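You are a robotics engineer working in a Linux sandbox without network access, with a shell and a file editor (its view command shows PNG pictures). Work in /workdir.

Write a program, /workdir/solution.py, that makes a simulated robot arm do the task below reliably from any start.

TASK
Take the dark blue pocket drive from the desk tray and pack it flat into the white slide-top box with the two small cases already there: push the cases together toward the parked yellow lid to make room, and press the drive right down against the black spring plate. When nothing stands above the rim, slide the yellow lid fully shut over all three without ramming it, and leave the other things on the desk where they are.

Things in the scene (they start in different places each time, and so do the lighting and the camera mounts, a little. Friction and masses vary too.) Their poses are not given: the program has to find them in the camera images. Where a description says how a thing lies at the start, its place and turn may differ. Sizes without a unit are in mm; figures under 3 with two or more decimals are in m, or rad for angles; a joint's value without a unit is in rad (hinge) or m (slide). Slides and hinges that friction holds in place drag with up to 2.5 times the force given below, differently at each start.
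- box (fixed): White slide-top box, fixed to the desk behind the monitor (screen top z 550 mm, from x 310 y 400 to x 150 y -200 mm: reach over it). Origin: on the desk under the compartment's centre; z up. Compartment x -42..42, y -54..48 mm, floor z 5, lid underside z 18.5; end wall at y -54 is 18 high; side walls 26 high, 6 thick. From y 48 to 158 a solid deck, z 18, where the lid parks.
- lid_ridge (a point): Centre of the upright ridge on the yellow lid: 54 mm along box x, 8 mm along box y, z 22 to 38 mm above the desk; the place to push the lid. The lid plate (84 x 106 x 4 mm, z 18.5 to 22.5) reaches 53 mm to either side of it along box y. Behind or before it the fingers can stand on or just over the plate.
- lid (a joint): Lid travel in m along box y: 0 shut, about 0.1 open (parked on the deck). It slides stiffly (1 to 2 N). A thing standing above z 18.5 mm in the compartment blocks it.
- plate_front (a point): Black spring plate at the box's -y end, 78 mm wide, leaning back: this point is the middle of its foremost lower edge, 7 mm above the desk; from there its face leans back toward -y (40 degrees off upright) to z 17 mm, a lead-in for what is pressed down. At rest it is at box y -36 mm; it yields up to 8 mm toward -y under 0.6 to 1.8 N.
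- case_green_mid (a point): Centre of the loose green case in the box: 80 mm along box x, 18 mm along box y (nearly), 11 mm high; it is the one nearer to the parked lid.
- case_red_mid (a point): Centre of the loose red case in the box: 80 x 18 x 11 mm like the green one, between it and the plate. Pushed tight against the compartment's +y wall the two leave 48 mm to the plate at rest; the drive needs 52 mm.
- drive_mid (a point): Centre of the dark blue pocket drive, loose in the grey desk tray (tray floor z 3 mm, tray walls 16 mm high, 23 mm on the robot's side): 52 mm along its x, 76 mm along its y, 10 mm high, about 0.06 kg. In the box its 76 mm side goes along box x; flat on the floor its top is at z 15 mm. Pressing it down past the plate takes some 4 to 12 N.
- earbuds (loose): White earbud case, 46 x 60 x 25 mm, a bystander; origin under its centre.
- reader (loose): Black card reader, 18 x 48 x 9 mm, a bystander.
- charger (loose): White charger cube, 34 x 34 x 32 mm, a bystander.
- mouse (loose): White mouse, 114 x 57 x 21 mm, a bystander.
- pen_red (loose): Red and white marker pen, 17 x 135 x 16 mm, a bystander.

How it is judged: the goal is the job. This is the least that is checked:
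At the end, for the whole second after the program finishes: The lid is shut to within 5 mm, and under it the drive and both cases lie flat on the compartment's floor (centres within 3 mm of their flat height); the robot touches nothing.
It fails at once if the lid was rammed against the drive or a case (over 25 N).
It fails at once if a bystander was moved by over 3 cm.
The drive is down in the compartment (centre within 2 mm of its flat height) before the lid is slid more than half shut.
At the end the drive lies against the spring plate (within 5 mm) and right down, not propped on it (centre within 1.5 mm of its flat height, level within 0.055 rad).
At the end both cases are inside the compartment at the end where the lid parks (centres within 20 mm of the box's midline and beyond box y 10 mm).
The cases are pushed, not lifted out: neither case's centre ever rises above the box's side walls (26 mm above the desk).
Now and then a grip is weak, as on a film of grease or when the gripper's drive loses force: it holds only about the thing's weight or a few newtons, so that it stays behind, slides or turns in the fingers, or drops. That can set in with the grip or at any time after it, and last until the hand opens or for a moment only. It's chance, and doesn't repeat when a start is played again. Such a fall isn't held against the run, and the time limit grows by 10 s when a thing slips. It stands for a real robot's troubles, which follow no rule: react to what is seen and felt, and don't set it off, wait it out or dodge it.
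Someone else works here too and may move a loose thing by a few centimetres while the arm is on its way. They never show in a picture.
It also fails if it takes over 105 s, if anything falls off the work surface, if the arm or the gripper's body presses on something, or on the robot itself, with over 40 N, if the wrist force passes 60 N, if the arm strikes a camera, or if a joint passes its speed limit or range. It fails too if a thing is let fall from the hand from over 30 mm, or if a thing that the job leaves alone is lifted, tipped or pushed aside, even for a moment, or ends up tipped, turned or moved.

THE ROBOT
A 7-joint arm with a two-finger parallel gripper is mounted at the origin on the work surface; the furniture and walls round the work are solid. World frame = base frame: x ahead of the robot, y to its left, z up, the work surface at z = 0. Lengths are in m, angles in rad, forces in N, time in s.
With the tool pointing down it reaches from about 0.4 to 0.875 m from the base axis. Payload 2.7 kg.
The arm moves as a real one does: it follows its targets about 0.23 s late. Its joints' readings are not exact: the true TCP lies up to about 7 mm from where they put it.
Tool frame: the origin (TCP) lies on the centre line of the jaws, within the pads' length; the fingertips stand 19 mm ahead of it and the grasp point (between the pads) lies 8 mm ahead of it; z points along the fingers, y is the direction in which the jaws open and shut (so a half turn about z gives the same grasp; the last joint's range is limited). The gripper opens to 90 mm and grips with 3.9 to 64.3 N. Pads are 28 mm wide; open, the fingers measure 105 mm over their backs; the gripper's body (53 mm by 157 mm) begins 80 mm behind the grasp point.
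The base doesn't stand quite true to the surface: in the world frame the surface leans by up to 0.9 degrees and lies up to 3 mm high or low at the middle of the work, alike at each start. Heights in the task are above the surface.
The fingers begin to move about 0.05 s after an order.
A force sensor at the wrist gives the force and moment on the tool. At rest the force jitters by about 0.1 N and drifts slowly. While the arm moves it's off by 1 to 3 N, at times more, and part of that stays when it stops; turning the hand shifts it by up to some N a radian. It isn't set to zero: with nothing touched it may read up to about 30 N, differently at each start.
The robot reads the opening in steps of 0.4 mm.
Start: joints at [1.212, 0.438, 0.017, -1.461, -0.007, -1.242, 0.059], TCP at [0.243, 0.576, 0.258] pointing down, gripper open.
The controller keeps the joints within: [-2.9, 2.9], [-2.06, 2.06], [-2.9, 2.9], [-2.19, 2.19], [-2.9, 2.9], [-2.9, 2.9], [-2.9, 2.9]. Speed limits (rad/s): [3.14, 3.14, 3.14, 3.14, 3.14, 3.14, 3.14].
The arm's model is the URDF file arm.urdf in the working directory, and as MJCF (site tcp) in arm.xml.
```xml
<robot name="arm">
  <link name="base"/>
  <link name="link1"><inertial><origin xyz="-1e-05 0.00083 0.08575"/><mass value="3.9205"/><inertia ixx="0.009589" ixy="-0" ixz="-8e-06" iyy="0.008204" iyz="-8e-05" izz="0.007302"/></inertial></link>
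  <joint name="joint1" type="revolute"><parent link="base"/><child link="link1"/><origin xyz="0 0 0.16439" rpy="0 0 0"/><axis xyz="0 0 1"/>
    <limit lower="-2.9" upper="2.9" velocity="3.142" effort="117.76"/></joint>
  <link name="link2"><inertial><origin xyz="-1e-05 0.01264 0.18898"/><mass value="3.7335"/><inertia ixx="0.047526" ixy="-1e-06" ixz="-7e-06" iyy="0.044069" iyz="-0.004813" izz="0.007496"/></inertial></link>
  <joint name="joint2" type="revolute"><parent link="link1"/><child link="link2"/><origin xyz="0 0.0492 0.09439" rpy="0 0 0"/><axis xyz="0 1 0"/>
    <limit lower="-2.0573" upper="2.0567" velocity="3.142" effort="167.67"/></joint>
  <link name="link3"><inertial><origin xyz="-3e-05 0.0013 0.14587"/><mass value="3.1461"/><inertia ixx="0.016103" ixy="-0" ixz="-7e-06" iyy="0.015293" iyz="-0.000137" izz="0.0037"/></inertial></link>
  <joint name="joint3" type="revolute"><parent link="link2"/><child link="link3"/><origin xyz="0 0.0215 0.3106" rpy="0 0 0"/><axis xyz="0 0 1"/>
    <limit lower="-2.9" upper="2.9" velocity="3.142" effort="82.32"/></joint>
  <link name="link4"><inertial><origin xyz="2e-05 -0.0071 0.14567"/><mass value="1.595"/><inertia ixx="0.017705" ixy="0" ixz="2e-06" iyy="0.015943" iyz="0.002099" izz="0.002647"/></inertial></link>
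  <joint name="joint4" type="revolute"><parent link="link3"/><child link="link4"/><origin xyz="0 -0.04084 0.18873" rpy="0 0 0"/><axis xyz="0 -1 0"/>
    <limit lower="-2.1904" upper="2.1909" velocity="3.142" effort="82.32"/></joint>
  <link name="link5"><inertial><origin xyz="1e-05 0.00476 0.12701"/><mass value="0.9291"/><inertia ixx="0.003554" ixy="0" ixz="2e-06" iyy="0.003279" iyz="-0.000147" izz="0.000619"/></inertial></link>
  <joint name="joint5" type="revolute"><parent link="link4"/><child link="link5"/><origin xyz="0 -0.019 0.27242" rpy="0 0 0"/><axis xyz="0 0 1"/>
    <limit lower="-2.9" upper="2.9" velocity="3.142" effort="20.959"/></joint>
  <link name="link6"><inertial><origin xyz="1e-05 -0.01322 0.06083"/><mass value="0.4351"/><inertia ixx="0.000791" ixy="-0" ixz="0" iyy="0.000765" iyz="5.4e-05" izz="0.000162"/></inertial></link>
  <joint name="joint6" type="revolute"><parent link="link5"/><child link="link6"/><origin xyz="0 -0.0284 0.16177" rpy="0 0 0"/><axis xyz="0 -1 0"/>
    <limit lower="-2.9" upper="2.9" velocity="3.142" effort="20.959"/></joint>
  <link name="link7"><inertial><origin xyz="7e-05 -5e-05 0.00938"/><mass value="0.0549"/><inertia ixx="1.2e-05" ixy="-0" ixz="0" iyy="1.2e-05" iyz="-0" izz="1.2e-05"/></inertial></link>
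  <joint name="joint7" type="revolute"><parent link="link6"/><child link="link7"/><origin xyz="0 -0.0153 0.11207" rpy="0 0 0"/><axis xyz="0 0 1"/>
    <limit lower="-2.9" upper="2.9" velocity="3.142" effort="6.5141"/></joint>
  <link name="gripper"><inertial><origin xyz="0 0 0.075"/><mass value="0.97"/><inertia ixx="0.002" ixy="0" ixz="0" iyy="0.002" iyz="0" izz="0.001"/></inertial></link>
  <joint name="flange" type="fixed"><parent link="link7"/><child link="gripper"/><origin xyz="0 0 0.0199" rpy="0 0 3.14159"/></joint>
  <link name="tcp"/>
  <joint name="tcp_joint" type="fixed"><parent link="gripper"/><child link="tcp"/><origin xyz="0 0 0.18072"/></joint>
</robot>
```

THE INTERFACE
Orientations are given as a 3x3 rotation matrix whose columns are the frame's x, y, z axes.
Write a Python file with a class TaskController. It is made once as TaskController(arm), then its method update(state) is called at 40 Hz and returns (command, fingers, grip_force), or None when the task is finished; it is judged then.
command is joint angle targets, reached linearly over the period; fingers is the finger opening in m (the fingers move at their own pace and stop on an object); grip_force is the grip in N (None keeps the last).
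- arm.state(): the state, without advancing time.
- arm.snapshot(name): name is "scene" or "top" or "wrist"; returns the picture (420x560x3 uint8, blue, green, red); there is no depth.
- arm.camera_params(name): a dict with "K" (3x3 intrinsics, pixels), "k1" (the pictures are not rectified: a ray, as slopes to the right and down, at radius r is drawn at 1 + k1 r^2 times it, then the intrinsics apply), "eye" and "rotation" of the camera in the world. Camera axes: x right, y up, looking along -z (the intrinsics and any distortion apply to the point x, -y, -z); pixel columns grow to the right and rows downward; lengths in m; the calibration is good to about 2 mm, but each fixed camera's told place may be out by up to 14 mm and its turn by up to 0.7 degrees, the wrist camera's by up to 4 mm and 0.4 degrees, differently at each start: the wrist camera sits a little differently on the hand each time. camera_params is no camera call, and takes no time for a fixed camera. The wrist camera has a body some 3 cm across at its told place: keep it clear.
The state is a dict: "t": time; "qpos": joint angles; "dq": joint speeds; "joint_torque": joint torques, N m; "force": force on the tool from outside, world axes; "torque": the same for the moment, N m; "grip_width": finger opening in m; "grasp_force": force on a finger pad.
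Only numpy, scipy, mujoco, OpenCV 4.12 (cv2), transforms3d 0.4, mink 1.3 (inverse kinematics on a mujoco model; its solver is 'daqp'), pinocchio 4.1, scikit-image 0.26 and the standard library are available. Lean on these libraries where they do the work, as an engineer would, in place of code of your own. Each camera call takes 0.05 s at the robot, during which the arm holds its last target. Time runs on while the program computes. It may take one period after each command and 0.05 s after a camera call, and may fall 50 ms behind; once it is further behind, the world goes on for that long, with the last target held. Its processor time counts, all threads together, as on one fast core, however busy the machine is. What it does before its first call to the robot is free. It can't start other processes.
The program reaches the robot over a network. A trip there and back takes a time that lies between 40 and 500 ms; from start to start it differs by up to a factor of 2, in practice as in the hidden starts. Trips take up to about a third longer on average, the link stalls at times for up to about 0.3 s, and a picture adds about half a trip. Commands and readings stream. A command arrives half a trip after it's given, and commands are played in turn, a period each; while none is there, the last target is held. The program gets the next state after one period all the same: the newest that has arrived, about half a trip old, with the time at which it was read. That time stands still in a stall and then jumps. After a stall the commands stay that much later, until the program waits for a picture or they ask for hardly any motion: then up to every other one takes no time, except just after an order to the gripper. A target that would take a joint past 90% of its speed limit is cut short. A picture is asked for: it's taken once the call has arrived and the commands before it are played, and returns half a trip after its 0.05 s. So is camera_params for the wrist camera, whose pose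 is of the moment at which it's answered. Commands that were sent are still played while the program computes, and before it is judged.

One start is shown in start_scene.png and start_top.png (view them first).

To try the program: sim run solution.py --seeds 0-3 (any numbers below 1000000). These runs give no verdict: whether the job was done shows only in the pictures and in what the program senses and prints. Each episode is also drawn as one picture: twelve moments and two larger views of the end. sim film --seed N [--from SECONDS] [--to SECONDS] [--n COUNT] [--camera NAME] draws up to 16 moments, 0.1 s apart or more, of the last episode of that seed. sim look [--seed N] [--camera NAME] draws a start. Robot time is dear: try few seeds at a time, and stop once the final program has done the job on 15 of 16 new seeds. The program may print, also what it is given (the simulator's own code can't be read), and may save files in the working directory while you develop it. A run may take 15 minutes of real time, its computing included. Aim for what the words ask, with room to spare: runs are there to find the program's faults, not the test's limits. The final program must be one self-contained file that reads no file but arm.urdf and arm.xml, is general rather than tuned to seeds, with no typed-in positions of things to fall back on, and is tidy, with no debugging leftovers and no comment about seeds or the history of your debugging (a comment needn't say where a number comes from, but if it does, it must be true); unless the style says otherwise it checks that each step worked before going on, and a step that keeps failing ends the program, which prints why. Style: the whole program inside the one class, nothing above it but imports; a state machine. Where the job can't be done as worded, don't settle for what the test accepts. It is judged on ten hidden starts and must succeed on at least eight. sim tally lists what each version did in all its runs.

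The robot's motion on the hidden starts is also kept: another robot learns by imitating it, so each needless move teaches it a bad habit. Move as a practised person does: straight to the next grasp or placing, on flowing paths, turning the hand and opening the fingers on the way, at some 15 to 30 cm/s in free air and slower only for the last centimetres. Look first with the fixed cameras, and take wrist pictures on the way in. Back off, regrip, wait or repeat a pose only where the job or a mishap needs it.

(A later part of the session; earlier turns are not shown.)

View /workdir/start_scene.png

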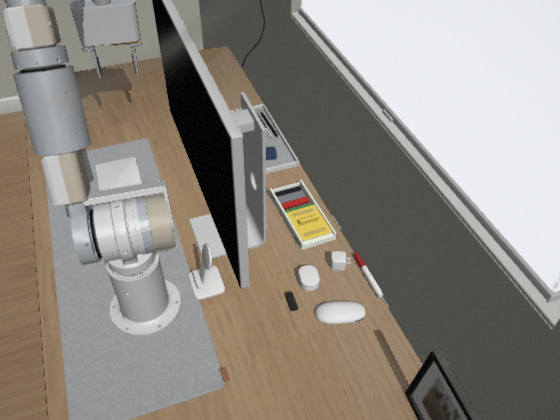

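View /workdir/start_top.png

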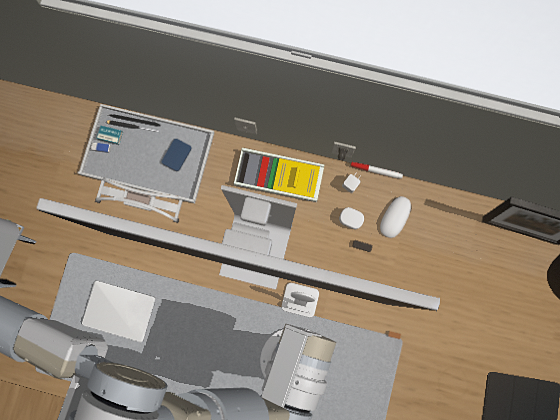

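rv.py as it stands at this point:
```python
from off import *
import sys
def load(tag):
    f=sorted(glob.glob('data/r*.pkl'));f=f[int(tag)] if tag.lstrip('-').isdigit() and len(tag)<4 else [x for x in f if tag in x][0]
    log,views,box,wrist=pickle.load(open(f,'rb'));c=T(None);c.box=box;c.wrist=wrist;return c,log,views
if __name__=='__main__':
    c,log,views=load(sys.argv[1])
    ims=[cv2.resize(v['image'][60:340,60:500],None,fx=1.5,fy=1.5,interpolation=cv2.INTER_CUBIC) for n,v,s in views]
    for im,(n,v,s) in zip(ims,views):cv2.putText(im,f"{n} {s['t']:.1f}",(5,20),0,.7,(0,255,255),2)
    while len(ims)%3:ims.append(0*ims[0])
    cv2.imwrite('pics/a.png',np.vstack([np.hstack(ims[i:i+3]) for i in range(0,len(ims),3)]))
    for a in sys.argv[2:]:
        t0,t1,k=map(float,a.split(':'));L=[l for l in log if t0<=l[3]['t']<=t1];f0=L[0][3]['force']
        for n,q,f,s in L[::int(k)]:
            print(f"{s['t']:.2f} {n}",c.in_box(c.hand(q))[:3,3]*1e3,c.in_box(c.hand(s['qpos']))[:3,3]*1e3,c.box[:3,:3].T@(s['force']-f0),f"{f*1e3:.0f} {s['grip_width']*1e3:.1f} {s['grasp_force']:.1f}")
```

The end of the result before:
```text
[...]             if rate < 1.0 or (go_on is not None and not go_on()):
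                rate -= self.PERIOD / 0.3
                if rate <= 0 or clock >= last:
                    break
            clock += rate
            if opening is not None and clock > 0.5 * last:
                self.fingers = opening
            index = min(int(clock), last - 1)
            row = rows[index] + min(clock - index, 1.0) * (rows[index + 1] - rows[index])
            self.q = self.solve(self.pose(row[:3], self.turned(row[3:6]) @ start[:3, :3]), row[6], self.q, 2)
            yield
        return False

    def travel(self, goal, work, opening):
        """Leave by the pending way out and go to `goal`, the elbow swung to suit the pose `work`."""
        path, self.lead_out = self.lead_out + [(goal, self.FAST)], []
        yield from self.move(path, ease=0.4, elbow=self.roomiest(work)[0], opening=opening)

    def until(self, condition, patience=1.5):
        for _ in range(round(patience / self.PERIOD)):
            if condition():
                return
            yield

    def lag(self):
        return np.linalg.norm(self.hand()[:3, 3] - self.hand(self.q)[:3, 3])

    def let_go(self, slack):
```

```bash
cd /workdir; sim film --seed 25 --from 20.4 --to 24.2 --n 16 --camera wrist; python rv.py 787.305 20:23.8:4
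```

View /workdir/pics/part_1_25.png

```text
picture: /workdir/pics/part_1_25.png
20.00 shove [ 0.   26.85 23.79] [-0.14 26.83 34.62] [0. 0. 0.] 0 0.4 0.0
20.11 shove [ 0.   25.79 23.5 ] [-0.13 27.05 31.83] [-0.12  0.7   0.85] 0 0.4 0.0
20.21 shove [ 0.   24.59 23.5 ] [-0.08 27.12 29.28] [0.22 0.57 0.37] 0 0.4 0.0
20.30 shove [ 0.   23.39 23.5 ] [-0.03 27.15 27.06] [ 0.13  0.5  -0.05] 0 0.4 0.0
20.37 shove [ 0.   22.19 23.5 ] [-0.05 27.16 25.71] [0.97 0.46 0.1 ] 0 0.4 0.0
20.50 shove [ 0.   20.99 23.5 ] [-0.18 27.08 24.12] [0.28 0.31 0.74] 0 0.4 0.0
20.60 shove [ 0.   19.79 23.5 ] [-0.08 27.11 23.5 ] [0.2  0.56 0.54] 0 0.4 0.0
20.69 shove [ 0.   18.82 23.35] [ 0.23 26.95 23.08] [0.13 0.57 0.67] 0 0.4 0.0
20.81 shove [ 0.   18.51 22.76] [ 1.15 25.59 22.63] [-0.05  0.68  0.14] 0 0.4 0.0
20.90 shove [ 0.   18.5  21.96] [ 1.97 24.3  22.31] [0.87 1.21 0.49] 0 0.4 0.0
21.01 shove [ 0.   18.5  21.16] [ 1.25 21.92 22.61] [0.23 0.44 0.63] 0 0.4 0.0
21.11 shove [ 0.   18.5  20.36] [ 0.46 20.15 22.87] [0.57 1.29 0.71] 0 0.4 0.4
21.21 shove [ 0.   18.5  19.56] [ 0.38 19.39 22.56] [0.88 1.68 0.52] 0 0.4 0.5
21.27 shove [ 0.   18.5  18.76] [ 0.38 19.13 22.28] [0.61 1.83 2.07] 0 0.4 0.7
21.41 shove [ 0.   18.5  17.96] [ 0.41 18.98 21.65] [-0.06  1.45  1.8 ] 0 0.4 0.7
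21.51 shove [ 0.   18.5  17.27] [ 0.34 18.86 20.96] [0.66 1.56 2.  ] 0 0.4 0.8
21.61 shove [ 0.   18.5  17.01] [-0.02 18.6  20.19] [0.82 1.52 1.91] 0 0.4 0.8
21.71 shove [ 0.  18.5 17. ] [-0.37 18.38 19.47] [0.62 1.78 2.46] 0 0.4 0.8
21.80 shove [ 0.  18.5 17. ] [-0.63 18.2  18.73] [0.77 2.04 0.62] 0 0.4 0.6
21.91 shove [ 0.  18.5 17. ] [-0.84 18.06 18.01] [0.76 1.96 0.33] 0 0.4 0.6
22.01 find_drive [ 0.  18.5 17. ] [-1.   17.98 17.68] [0.77 1.94 0.51] 0 0.4 0.7
22.10 find_drive [ 0.   18.56 17.01] [-1.08 17.91 17.56] [0.59 1.91 0.31] 0 0.4 0.7
22.18 find_drive [ 0.   19.02 17.07] [-1.16 17.86 17.56] [0.55 2.04 0.44] 0 0.4 0.7
22.29 find_drive [ 0.   19.99 17.2 ] [-1.19 17.84 17.55] [0.78 2.02 0.37] 0 0.4 0.7
22.41 find_drive [ 0.   21.18 17.36] [-1.21 17.82 17.54] [0.7  2.   0.43] 0 0.4 0.7
22.51 find_drive [ 0.   22.37 17.52] [-1.23 17.83 17.55] [0.4  1.72 0.36] 0 0.4 0.7
22.60 find_drive [ 0.   23.55 17.68] [-0.76 18.13 17.24] [0.21 1.39 0.72] 0 0.4 0.5
22.71 find_drive [ 0.   24.72 17.99] [ 0.16 18.65 16.83] [-0.02  1.35  0.55] 0 0.4 0.2
22.81 find_drive [ 0.   25.6  20.18] [ 0.93 19.1  16.49] [0.26 0.37 0.61] 64 0.4 0.0
22.91 find_drive [ 0.   25.94 25.92] [ 1.32 20.32 16.16] [0.18 0.55 0.35] 64 0.4 0.0
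22.98 find_drive [ 0.   25.91 33.74] [ 1.36 21.69 15.91] [ 0.22  0.75 -0.02] 64 0.4 0.0
23.08 find_drive [ 0.04 23.17 42.93] [ 1.33 23.54 15.64] [0.19 0.85 0.42] 64 2.6 0.4
23.20 find_drive [ 0.22 12.13 55.63] [ 0.29 24.43 17.56] [ 2.05  0.32 -2.19] 64 14.4 1.9
23.30 find_drive [ 0.45 -2.41 68.21] [ 0.18 25.35 21.99] [-1.83  1.69  0.34] 64 26.1 3.1
23.40 find_drive [ 0.56 -9.42 73.95] [ 2.41 28.12 28.41] [-3.52 12.85  5.53] 64 38.3 6.1
23.49 find_drive [  0.57 -10.27  74.64] [ 3.25 28.8  35.86] [-3.19 15.48 10.94] 64 48.9 8.8
23.58 find_drive [  0.57 -10.27  74.64] [ 3.19 25.81 45.56] [-0.05 21.08 17.46] 64 59.6 12.6
23.71 find_drive [  0.57 -10.27  74.64] [ 0.64 11.21 59.28] [-0.17 -0.51  0.87] 64 63.7 0.0
```

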